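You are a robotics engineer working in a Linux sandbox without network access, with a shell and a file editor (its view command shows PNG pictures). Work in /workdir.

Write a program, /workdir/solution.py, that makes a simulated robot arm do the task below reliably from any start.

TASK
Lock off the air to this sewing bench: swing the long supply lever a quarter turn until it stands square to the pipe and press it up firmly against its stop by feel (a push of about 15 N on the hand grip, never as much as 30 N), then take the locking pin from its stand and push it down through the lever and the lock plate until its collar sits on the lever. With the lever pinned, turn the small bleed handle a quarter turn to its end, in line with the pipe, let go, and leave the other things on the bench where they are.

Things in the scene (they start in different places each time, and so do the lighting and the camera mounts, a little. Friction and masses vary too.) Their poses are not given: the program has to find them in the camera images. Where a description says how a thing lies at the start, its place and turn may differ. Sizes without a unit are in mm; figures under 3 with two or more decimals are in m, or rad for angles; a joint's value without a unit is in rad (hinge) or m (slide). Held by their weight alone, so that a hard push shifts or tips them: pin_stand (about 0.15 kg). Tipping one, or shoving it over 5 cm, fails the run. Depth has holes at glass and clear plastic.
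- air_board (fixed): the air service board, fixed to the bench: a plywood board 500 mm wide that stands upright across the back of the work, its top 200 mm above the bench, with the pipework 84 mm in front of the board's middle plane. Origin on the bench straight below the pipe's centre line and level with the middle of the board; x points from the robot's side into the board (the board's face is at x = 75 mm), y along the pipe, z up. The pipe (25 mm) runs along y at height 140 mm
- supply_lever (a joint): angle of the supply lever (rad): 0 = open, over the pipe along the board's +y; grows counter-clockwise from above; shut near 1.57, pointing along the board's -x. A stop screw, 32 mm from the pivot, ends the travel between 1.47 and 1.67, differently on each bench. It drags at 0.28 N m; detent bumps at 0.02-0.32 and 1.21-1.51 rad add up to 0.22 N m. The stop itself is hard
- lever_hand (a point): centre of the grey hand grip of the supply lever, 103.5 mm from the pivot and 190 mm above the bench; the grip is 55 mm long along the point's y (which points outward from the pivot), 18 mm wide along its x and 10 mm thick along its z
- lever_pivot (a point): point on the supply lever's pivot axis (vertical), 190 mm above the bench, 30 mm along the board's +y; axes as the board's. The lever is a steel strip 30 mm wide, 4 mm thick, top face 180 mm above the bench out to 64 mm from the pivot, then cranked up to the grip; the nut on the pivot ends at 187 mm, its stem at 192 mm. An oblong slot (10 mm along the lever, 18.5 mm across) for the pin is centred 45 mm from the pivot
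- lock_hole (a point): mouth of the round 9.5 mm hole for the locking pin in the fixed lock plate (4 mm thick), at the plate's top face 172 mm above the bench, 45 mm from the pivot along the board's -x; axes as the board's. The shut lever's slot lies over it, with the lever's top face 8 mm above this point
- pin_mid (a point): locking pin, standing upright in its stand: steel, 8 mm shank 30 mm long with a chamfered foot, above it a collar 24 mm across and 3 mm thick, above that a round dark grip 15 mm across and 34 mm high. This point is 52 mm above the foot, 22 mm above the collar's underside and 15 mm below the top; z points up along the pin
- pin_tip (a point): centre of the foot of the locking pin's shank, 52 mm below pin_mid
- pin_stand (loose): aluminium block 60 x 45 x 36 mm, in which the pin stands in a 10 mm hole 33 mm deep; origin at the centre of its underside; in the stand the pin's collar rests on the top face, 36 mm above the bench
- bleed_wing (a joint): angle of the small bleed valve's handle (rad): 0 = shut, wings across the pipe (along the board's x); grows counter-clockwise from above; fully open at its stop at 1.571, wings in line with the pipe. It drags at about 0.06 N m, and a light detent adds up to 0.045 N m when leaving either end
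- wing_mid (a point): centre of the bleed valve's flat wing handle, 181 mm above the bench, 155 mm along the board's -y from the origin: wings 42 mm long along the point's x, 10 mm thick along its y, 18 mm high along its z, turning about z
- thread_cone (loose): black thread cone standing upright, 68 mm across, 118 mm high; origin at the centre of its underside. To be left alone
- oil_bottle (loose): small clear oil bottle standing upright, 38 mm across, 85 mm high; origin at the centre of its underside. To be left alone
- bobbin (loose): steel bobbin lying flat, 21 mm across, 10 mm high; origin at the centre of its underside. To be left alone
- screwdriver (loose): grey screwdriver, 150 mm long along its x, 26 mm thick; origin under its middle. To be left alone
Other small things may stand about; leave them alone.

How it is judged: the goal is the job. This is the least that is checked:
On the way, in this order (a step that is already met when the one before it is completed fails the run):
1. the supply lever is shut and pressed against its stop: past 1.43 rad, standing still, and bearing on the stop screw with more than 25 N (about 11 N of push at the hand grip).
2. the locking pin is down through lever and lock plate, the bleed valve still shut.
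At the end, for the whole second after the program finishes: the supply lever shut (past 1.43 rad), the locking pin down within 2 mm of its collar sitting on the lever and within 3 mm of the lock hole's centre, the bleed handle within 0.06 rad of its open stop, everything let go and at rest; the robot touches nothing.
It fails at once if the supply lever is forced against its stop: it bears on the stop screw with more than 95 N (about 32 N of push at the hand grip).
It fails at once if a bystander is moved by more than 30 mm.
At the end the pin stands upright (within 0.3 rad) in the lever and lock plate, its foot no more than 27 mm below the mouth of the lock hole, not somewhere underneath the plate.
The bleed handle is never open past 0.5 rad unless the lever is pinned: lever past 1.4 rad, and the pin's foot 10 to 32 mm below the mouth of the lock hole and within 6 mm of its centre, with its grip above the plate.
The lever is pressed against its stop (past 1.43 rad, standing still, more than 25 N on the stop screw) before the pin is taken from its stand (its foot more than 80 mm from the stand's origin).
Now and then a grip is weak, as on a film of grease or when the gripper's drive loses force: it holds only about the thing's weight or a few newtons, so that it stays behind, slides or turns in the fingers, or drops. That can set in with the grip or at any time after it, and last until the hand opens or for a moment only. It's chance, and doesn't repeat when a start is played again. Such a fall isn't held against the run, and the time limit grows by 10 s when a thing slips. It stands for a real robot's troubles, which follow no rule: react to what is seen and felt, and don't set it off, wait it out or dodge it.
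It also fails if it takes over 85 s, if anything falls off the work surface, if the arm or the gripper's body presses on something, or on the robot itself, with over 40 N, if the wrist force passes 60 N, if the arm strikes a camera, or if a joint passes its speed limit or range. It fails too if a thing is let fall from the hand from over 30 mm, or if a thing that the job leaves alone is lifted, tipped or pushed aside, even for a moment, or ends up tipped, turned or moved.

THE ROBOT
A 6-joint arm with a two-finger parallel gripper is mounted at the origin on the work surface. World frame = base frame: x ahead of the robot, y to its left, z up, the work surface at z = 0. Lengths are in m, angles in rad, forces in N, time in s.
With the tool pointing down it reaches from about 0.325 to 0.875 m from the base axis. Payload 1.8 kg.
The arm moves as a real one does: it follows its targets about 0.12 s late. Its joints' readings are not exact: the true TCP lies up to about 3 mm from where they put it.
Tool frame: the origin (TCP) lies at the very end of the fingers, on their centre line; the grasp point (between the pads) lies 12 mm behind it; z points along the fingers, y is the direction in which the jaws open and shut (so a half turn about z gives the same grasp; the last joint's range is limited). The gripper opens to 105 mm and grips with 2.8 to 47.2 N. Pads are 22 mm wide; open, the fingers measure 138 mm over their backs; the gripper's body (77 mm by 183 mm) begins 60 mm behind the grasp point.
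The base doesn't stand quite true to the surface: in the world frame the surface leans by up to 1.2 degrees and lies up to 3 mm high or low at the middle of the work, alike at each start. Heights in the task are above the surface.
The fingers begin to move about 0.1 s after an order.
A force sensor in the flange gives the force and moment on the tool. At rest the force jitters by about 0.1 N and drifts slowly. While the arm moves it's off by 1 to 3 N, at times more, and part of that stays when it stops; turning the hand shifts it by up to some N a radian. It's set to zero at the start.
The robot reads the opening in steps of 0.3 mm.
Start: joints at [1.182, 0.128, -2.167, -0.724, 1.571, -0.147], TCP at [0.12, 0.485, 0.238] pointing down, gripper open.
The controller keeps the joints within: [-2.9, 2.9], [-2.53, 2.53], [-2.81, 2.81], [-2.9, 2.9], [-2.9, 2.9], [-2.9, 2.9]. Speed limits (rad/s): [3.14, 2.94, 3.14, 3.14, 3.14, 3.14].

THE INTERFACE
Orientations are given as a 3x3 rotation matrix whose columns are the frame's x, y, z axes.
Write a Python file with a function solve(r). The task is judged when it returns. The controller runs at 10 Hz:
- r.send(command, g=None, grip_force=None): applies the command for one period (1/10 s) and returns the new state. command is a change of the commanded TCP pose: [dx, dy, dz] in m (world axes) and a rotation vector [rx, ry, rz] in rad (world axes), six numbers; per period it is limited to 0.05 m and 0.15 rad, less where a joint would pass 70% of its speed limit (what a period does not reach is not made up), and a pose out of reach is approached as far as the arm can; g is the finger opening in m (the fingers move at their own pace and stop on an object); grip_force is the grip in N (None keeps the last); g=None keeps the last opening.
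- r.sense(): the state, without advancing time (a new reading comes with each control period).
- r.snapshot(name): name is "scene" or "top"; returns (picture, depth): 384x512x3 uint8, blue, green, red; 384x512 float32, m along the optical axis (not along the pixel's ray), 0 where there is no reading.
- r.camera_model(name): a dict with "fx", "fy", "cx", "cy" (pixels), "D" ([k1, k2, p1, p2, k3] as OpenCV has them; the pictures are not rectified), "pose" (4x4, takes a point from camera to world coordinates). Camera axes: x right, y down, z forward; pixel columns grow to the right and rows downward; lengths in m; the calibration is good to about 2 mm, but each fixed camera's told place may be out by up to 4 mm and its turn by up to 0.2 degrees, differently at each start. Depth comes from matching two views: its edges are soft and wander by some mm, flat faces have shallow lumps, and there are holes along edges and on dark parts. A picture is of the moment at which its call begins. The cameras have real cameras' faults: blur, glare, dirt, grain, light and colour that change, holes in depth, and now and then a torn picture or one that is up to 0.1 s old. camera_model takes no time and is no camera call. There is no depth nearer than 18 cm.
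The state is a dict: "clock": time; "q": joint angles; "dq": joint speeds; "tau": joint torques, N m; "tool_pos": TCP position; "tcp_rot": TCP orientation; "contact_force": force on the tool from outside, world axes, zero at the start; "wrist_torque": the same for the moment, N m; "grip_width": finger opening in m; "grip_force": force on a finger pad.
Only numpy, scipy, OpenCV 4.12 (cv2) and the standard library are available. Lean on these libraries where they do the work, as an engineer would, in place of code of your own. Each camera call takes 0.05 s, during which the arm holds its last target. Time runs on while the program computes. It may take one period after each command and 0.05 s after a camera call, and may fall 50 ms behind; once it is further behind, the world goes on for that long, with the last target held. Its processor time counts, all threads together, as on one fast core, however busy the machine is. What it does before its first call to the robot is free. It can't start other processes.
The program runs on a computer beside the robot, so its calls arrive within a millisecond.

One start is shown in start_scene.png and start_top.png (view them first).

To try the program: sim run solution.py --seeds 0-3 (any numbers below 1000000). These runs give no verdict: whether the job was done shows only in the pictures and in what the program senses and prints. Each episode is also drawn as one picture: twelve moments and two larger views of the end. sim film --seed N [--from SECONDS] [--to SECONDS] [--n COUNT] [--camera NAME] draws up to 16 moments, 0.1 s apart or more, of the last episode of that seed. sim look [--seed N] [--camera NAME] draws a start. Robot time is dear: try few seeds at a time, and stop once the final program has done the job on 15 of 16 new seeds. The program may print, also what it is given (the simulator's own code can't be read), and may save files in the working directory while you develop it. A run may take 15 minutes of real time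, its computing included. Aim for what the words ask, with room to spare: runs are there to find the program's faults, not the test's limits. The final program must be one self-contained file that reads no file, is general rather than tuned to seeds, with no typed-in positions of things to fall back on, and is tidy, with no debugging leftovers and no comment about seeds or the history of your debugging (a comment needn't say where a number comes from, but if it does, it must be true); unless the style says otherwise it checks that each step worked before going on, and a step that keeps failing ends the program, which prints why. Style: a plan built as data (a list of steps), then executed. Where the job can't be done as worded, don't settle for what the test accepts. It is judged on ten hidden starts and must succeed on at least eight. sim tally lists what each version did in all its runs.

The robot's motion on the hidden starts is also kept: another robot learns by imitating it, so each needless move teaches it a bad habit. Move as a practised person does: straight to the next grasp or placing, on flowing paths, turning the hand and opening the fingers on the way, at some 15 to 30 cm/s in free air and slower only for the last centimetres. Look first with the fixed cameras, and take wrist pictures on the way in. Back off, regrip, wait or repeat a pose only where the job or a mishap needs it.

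View /workdir/start_scene.png

View /workdir/start_top.png

```bash
cd /workdir; ls -la; sim --help; sim run --help; sim look --help; sim film --help; nproc; python3 -c "import cv2,scipy,numpy;print(cv2.__version__,scipy.__version__,numpy.__version__)"; python3 -c "import matplotlib"
```

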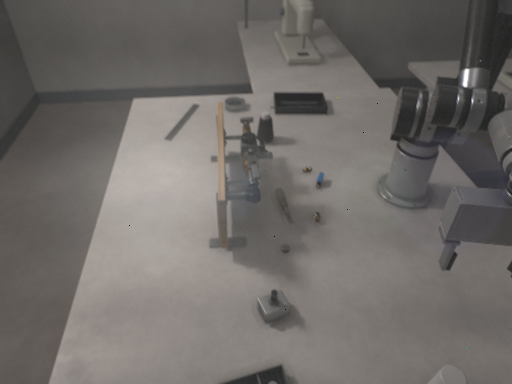

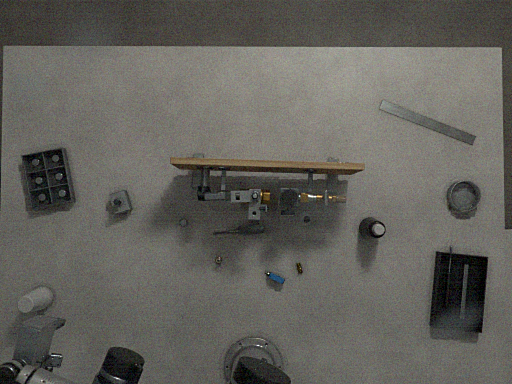

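```text
total 600
drwxr-xr-x  3 agent agent   4096 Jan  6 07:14 .
drwxr-xr-x 23 root  root    4096 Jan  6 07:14 ..
drwxr-xr-x  2 agent agent   4096 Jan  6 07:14 pics
-rw-r--r--  1 agent agent 221357 Jan  1  1970 start_scene.png
-rw-r--r--  1 agent agent 375857 Jan  1  1970 start_top.png
usage: sim [-h] {run,look,film,tally} ...

positional arguments:
  {run,look,film,tally}

options:
  -h, --help            show this help message and exit
usage: sim run [-h] [--seeds SEEDS] [--film] program

positional arguments:
  program

options:
  -h, --help     show this help message and exit
  --seeds SEEDS
  --film
usage: sim look [-h] [--seed SEED] [--camera CAMERA]

options:
  -h, --help       show this help message and exit
  --seed SEED
  --camera CAMERA
usage: sim film [-h] [--seed SEED] [--from START] [--to STOP] [--n N]
                [--camera CAMERA]

options:
  -h, --help       show this help message and exit
  --seed SEED
  --from START
  --to STOP
  --n N
  --camera CAMERA
4
4.12.0 1.16.1 2.3.5
Traceback (most recent call last):
  File "<string>", line 1, in <module>
    import matplotlib
ModuleNotFoundError: No module named 'matplotlib'
```

```bash
cd /workdir; mkdir -p data; cat > probe.py <<'E'
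import numpy as np, pickle, time, os
def solve(r):
    d={'state':r.sense()}
    for n in ('top','scene'):
        d[n+'_cam']=r.camera_model(n)
        d[n]=[r.snapshot(n) for i in range(6)]
    d['end']=r.sense()
    k=len(os.listdir('data'))
    pickle.dump(d,open('data/p%d.pkl'%k,'wb'))
    np.set_printoptions(precision=4,suppress=True)
    print(k,d['state'],d['top_cam'],d['scene_cam'],d['end']['clock'])
E
sim run probe.py --seeds 0-1; ls data pics; sim look --seed 0; sim look --seed 0 --camera top; sim tally
```

```text
seed 0: ran (1.9 s)
  peaks (forces smoothed over 0.04 s; joint_speed as a share of its limit): {'wrist_N': 0.01, 'joint_speed': 0.0}
  printed:
    0 {'clock': 0.0, 'q': array([ 1.1823,  0.1288, -2.1679, -0.7237,  1.5708, -0.1467]), 'dq': array([ 0.0003, -0.0002, -0.0007, -0.0004, -0.0008, -0.0001]), 'tau': array([  0.3416, -25.548 ,  19.2277,  -3.3023,   0.012 ,   0.0057]), 'tool_pos': array([0.1195, 0.4849, 0.2376]), 'tcp_rot': array([[ 0.2394,  0.9709, -0.0008],
           [ 0.9709, -0.2394, -0.002 ],
           [-0.0021, -0.0003, -1.    ]]), 'contact_force': array([0., 0., 0.]), 'wrist_torque': array([-0.    , -0.0004,  0.0002]), 'grip_force': 0.0, 'grip_width': 0.105315} {'fx': 489.25866666666667, 'fy': 488.9173333333333, 'cx': 254.73199999999997, 'cy': 195.51066666666665, 'D': array([0., 0., 0., 0., 0.]), 'pose': array([[-0.0061, -0.9967,  0.0806,  0.4048],
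           [-0.9999,  0.0051, -0.0119,  0.0095],
           [ 0.0115, -0.0806, -0.9967,  1.4345],
           [ 0.    ,  0.    ,  0.    ,  1.    ]])} {'fx': 391.672, 'fy': 391.672, 'cx': 253.02800000000002, 'cy': 173.652, 'D': array([0., 0., 0., 0., 0.]), 'pose': array([[-0.9979,  0.049 , -0.0433,  0.5447],
           [ 0.0642,  0.6081, -0.7912,  0.9019],
           [-0.0125, -0.7923, -0.61  ,  0.8071],
           [ 0.    ,  0.    ,  0.    ,  1.    ]])} 0.6
seed 1: ran (1.9 s)
  peaks (forces smoothed over 0.04 s; joint_speed as a share of its limit): {'wrist_N': 0.01, 'joint_speed': 0.0}
  printed:
    1 {'clock': 0.0, 'q': array([ 1.1823,  0.1288, -2.1679, -0.7237,  1.5708, -0.1467]), 'dq': array([-0.0002,  0.0002, -0.0006, -0.0001,  0.0007,  0.0006]), 'tau': array([  0.3445, -25.5658,  19.2344,  -3.3002,   0.027 ,   0.0129]), 'tool_pos': array([0.1195, 0.4849, 0.2376]), 'tcp_rot': array([[ 0.2395,  0.9709, -0.0008],
           [ 0.9709, -0.2395, -0.002 ],
           [-0.0021, -0.0003, -1.    ]]), 'contact_force': array([0., 0., 0.]), 'wrist_torque': array([0.0047, 0.0031, 0.0018]), 'grip_force': 0.0, 'grip_width': 0.105315} {'fx': 489.25866666666667, 'fy': 488.9173333333333, 'cx': 254.73199999999997, 'cy': 195.51066666666665, 'D': array([0., 0., 0., 0., 0.]), 'pose': array([[-0.0206, -0.9959,  0.088 ,  0.3884],
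           [-0.9997,  0.0198, -0.0109,  0.0192],
           [ 0.0091, -0.0882, -0.9961,  1.4574],
           [ 0.    ,  0.    ,  0.    ,  1.    ]])} {'fx': 391.672, 'fy': 391.672, 'cx': 253.02800000000002, 'cy': 173.652, 'D': array([0., 0., 0., 0., 0.]), 'pose': array([[-0.9976,  0.052 , -0.0462,  0.5476],
           [ 0.0682,  0.6011, -0.7962,  0.8773],
           [-0.0136, -0.7975, -0.6032,  0.7725],
           [ 0.    ,  0.    ,  0.    ,  1.    ]])} 0.6
2 run
data:
p0.pkl
p1.pkl

pics:
picture: /workdir/pics/look_1.png
picture: /workdir/pics/look_2.png
version 1, probe.py: 2 runs, on seeds 0-1; peak wrist force 0 N, highest fall 0 mm, largest shift of a thing to be left alone 0 mm
The program as it stands hasn't run.
```

View /workdir/pics/look_1.png

View /workdir/pics/look_2.png

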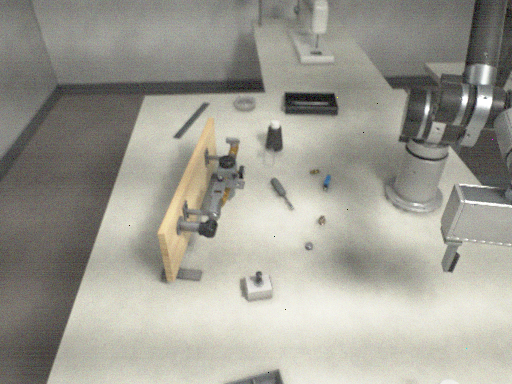

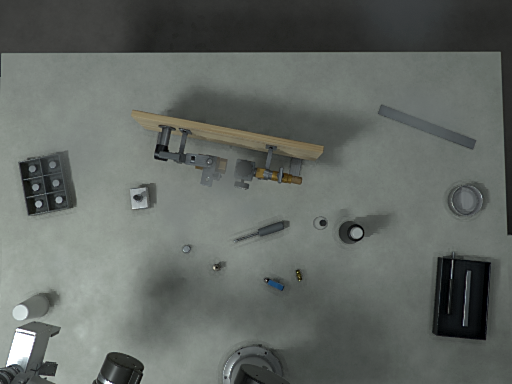

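```bash
cd /workdir; sim run probe.py --seeds 2-11 | grep -E "^seed"; cat > viz.py <<'E'
import pickle,numpy as np,cv2,sys
def load(k): return pickle.load(open(f'data/p{k}.pkl','rb'))
def cloud(dep,c):
    v,u=np.mgrid[:384,:512]
    P=np.stack([(u-c['cx'])/c['fx']*dep,(v-c['cy'])/c['fy']*dep,dep],-1)
    return P@c['pose'][:3,:3].T+c['pose'][:3,3]
if __name__=='__main__':
    for n in('top','scene'):
        ims=[load(k)[n][0][0] for k in range(12)]
        cv2.imwrite(f'pics/all_{n}.png',np.vstack([np.hstack(ims[i*3:i*3+3]) for i in range(4)]))
    d=load(0)
    rows=[]
    for n,(x0,y0) in(('top',(110,90)),('scene',(110,110))):
        im,dep=d[n][0]
        z=cloud(dep,d[n+'_cam'])[...,2]
        zc=cv2.applyColorMap(np.clip((z+.02)/.24*255,0,255).astype(np.uint8),cv2.COLORMAP_TURBO);zc[dep==0]=0
        f=lambda a:cv2.resize(a[y0:y0+200,x0:x0+230],None,fx=4,fy=4,interpolation=cv2.INTER_NEAREST)
        rows.append(np.hstack([f(im),f(zc)]))
    cv2.imwrite('pics/z.png',np.vstack(rows))
E
python3 viz.py
```

View /workdir/pics/all_top.png

View /workdir/pics/all_scene.png

View /workdir/pics/z.png

```text
seed 2: ran (1.9 s)
seed 3: ran (1.9 s)
seed 4: ran (1.9 s)
seed 5: ran (1.9 s)
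seed 6: ran (1.9 s)
seed 7: ran (1.9 s)
seed 8: ran (1.9 s)
seed 9: ran (1.9 s)
seed 10: ran (1.9 s)
seed 11: ran (1.9 s)
```

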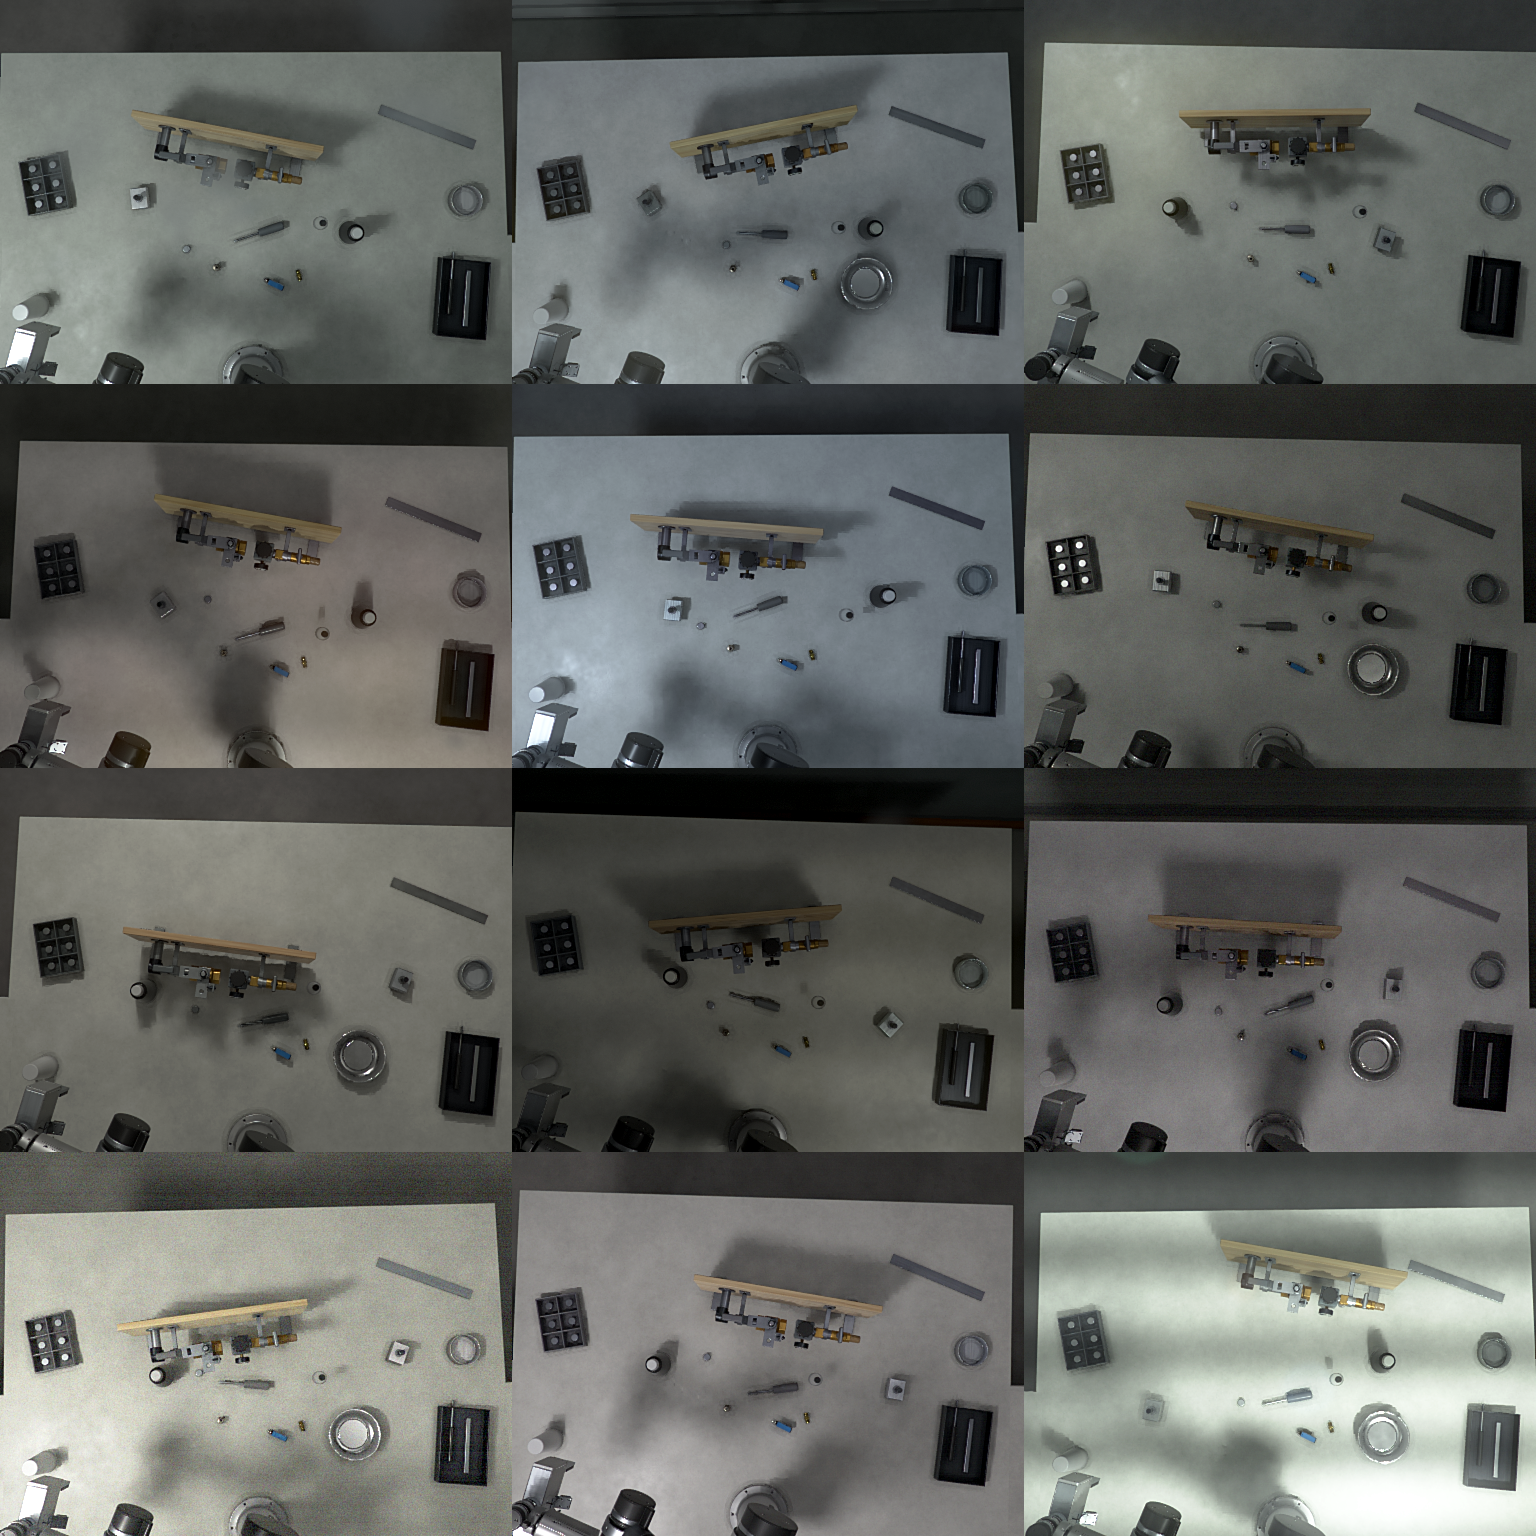

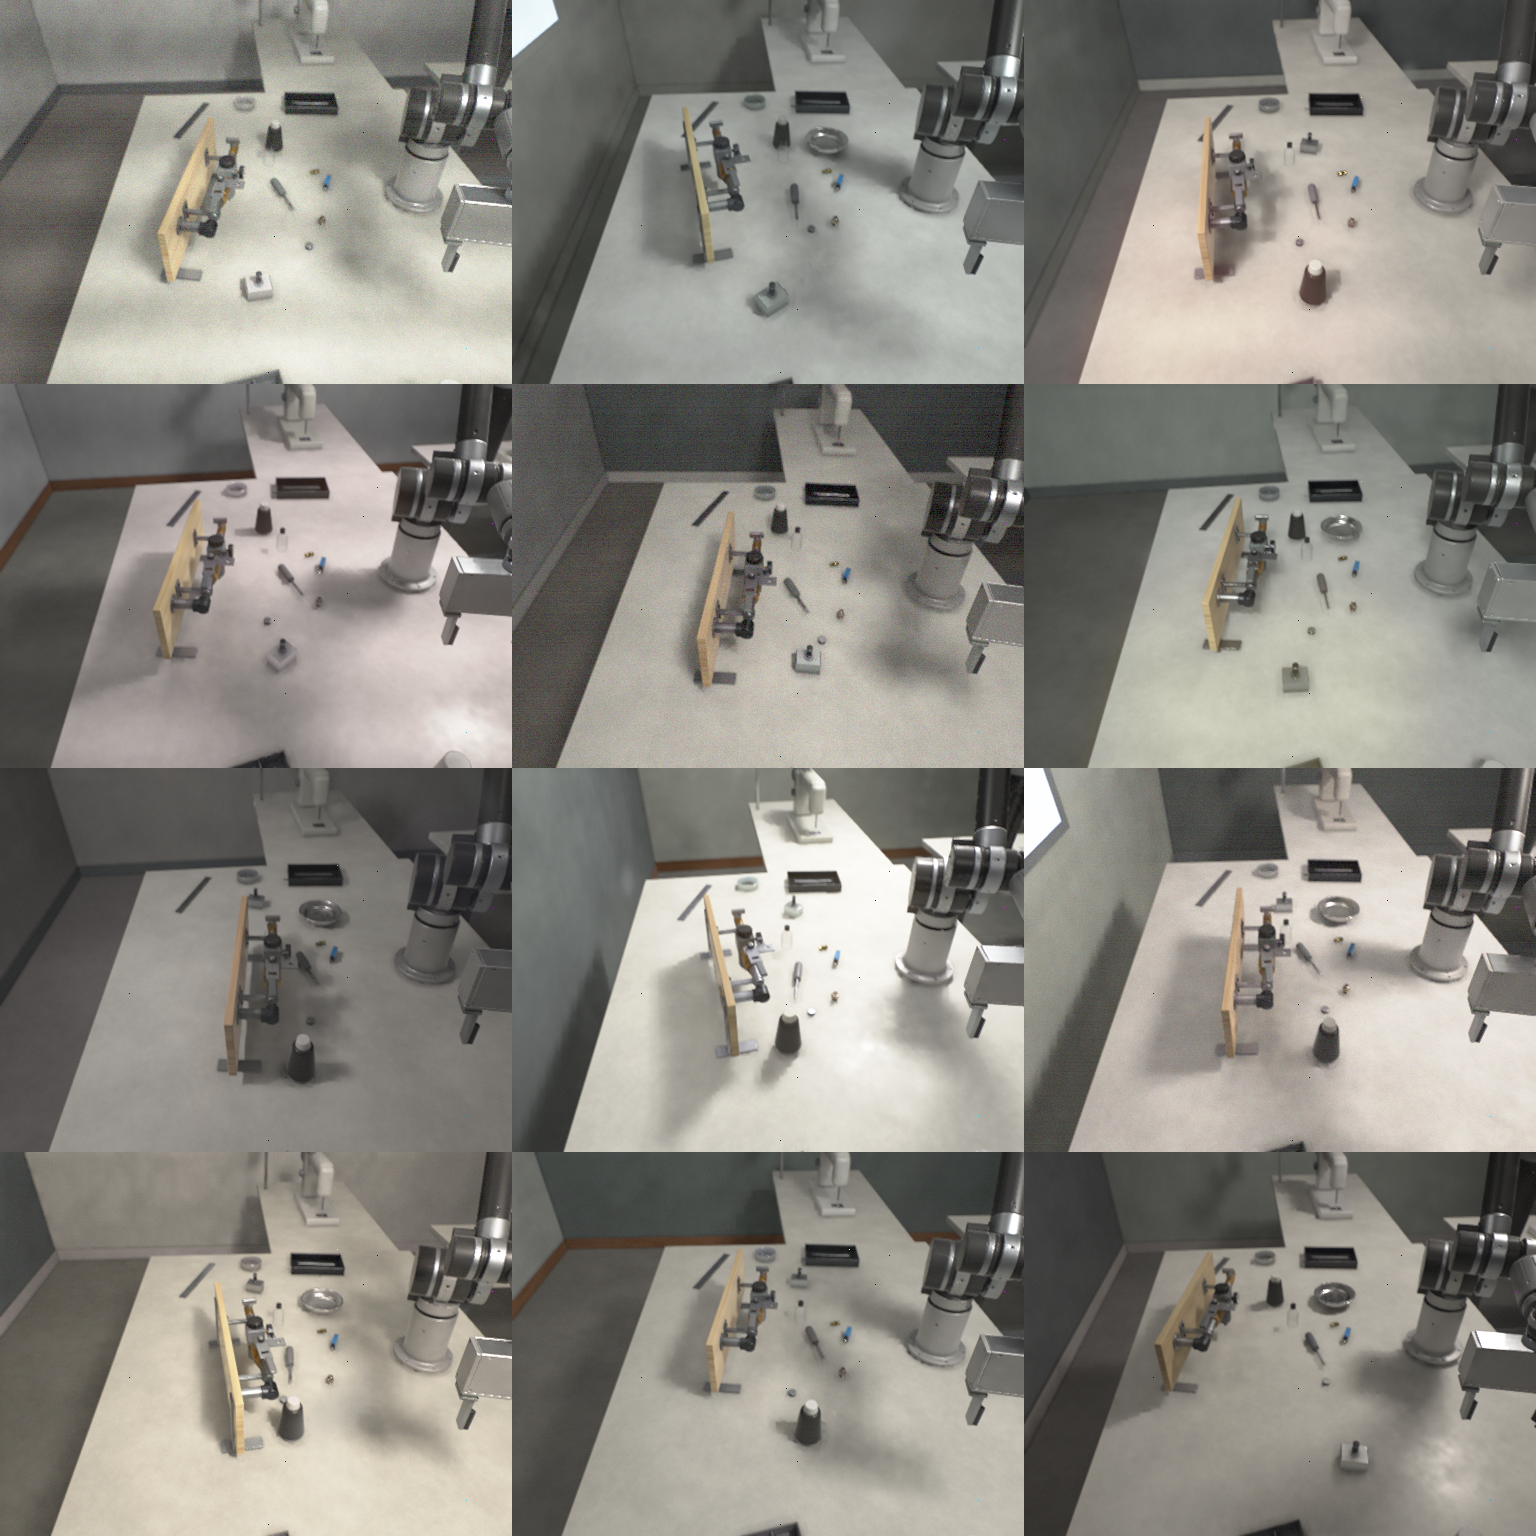

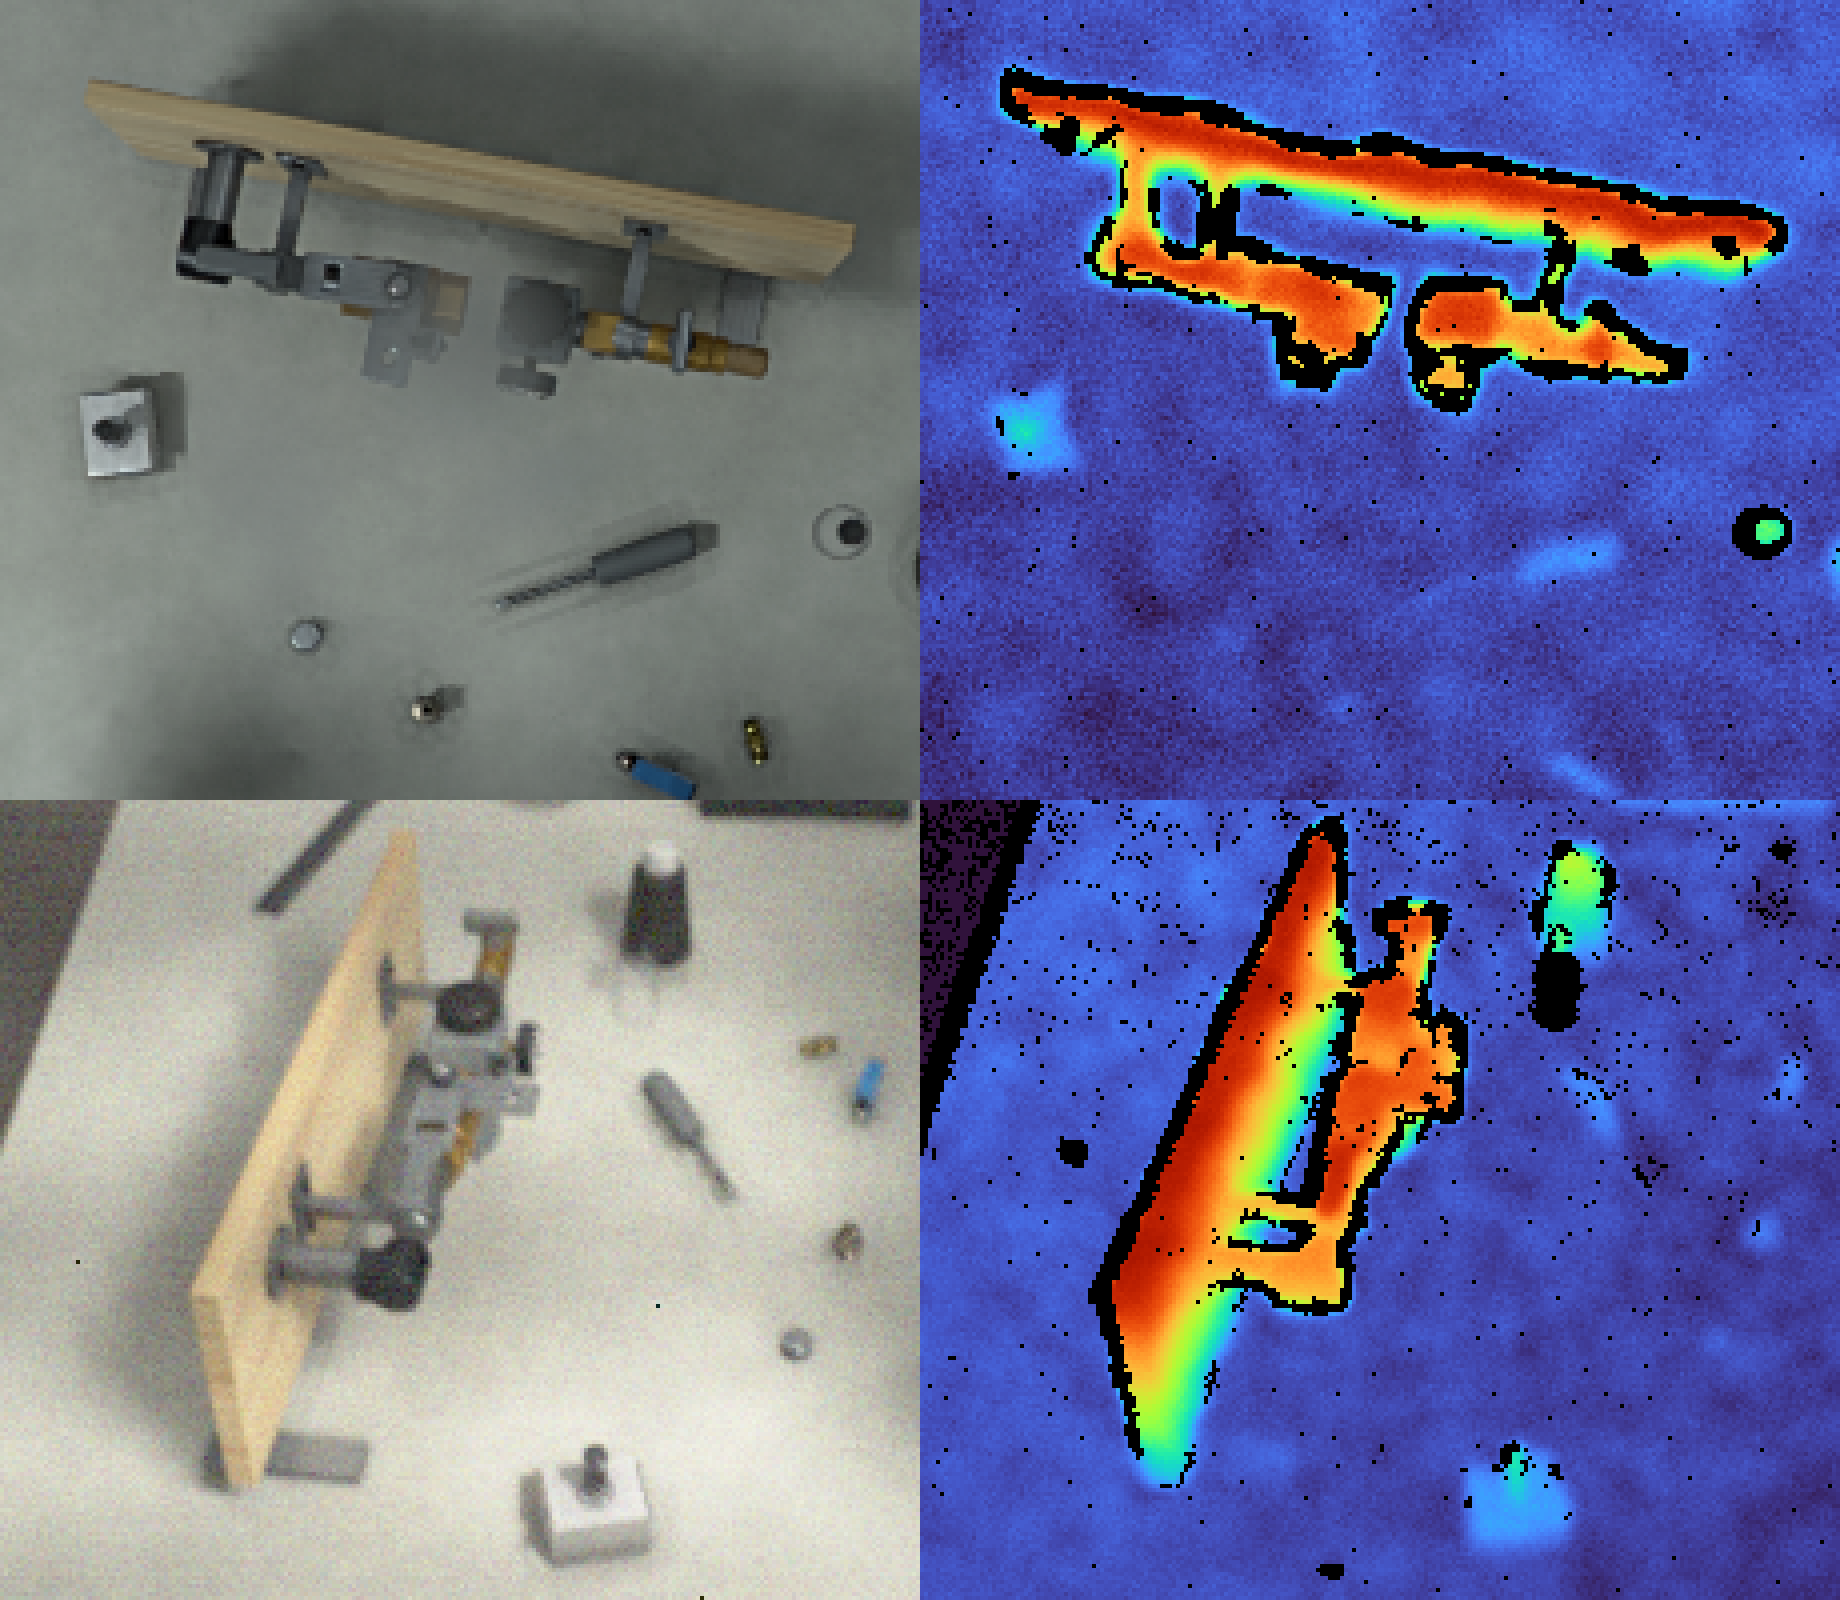

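```bash
cd /workdir; cat > t1.py <<'E'
from viz import *
np.set_printoptions(precision=2,suppress=True,linewidth=150)
for k in range(12):
    d=load(k);out=[]
    for n in('top','scene'):
        D=np.array([x[1] for x in d[n]]);D[D==0]=np.nan
        import warnings;warnings.simplefilter('ignore')
        dep=np.nanmedian(D,0)
        P=cloud(dep,d[n+'_cam']).reshape(-1,3);P=P[np.isfinite(P[:,0])]
        P=P[(P[:,0]>.1)&(P[:,0]<.85)&(abs(P[:,1])<.55)&(abs(P[:,2])<.03)]
        A=np.c_[P[:,0]-.5,P[:,1],np.ones(len(P))];m=np.ones(len(P),bool)
        for i in range(5):
            c=np.linalg.lstsq(A[m],P[m,2],rcond=None)[0];e=P[:,2]-A@c;m=abs(e)<2.5*e[m].std()
        out+=[*np.degrees(c[:2]),c[2]*1e3,e[m].std()*1e3,np.nanmedian(np.nanstd(D,0))*1e3]
    print(k,np.array(out))
rows=[]
for k in (0,2,4,7,9,11):
    d=load(k)
    im=np.mean([x[0] for x in d['top']],0);dep=d['top'][0][1]
    z=cloud(dep,d['top_cam'])[...,2];m=(z>.15)&(dep>0);m[300:]=0
    v,u=np.nonzero(m);u=int(u.mean());v=int(v.mean())
    c=im[v-35:v+45,u-110:u+110];c=np.clip(c/np.percentile(c,99)*255,0,255).astype(np.uint8)
    rows.append(cv2.resize(c,None,fx=4,fy=4,interpolation=cv2.INTER_CUBIC))
cv2.imwrite('pics/z.png',np.vstack([np.hstack(rows[i*2:i*2+2]) for i in range(3)]))
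E
python3 t1.py
```

View /workdir/pics/z.png

```text
0 [ 1.04 -0.47 -0.85  2.69  3.29  0.88 -0.46 -0.87  1.88  3.23]
1 [ 0.94 -0.42  0.93  2.89  3.4   0.98 -0.53 -1.47  1.74  3.06]
2 [ 1.03 -0.68  7.55  2.82  3.33  1.11 -0.61  2.44  1.86  3.27]
3 [ 1.   -0.51 -7.97  2.85  3.42  0.86 -0.56  2.24  1.96  3.2 ]
4 [ 0.99 -0.51  8.96  2.73  3.28  0.94 -0.69  1.53  2.    3.44]
5 [ 1.17 -0.61  7.59  2.88  3.39  1.02 -0.41 -4.3   1.92  3.37]
6 [ 1.28 -0.62 -0.23  2.68  3.33  0.9  -0.62  4.27  1.84  3.27]
7 [ 0.96 -0.59  6.3   2.71  3.31  1.12 -0.71 -1.25  1.95  3.13]
8 [ 0.97 -0.61  3.31  2.72  3.32  1.12 -0.5   3.31  1.97  3.03]
9 [ 1.02 -0.58 -2.72  2.73  3.44  1.15 -0.45 -3.05  1.93  3.49]
10 [ 0.91 -0.4  -2.12  2.85  3.37  1.16 -0.46  0.06  1.77  3.27]
11 [ 0.94 -0.62 -1.27  2.87  3.45  0.95 -0.6  -1.35  1.97  3.16]
```

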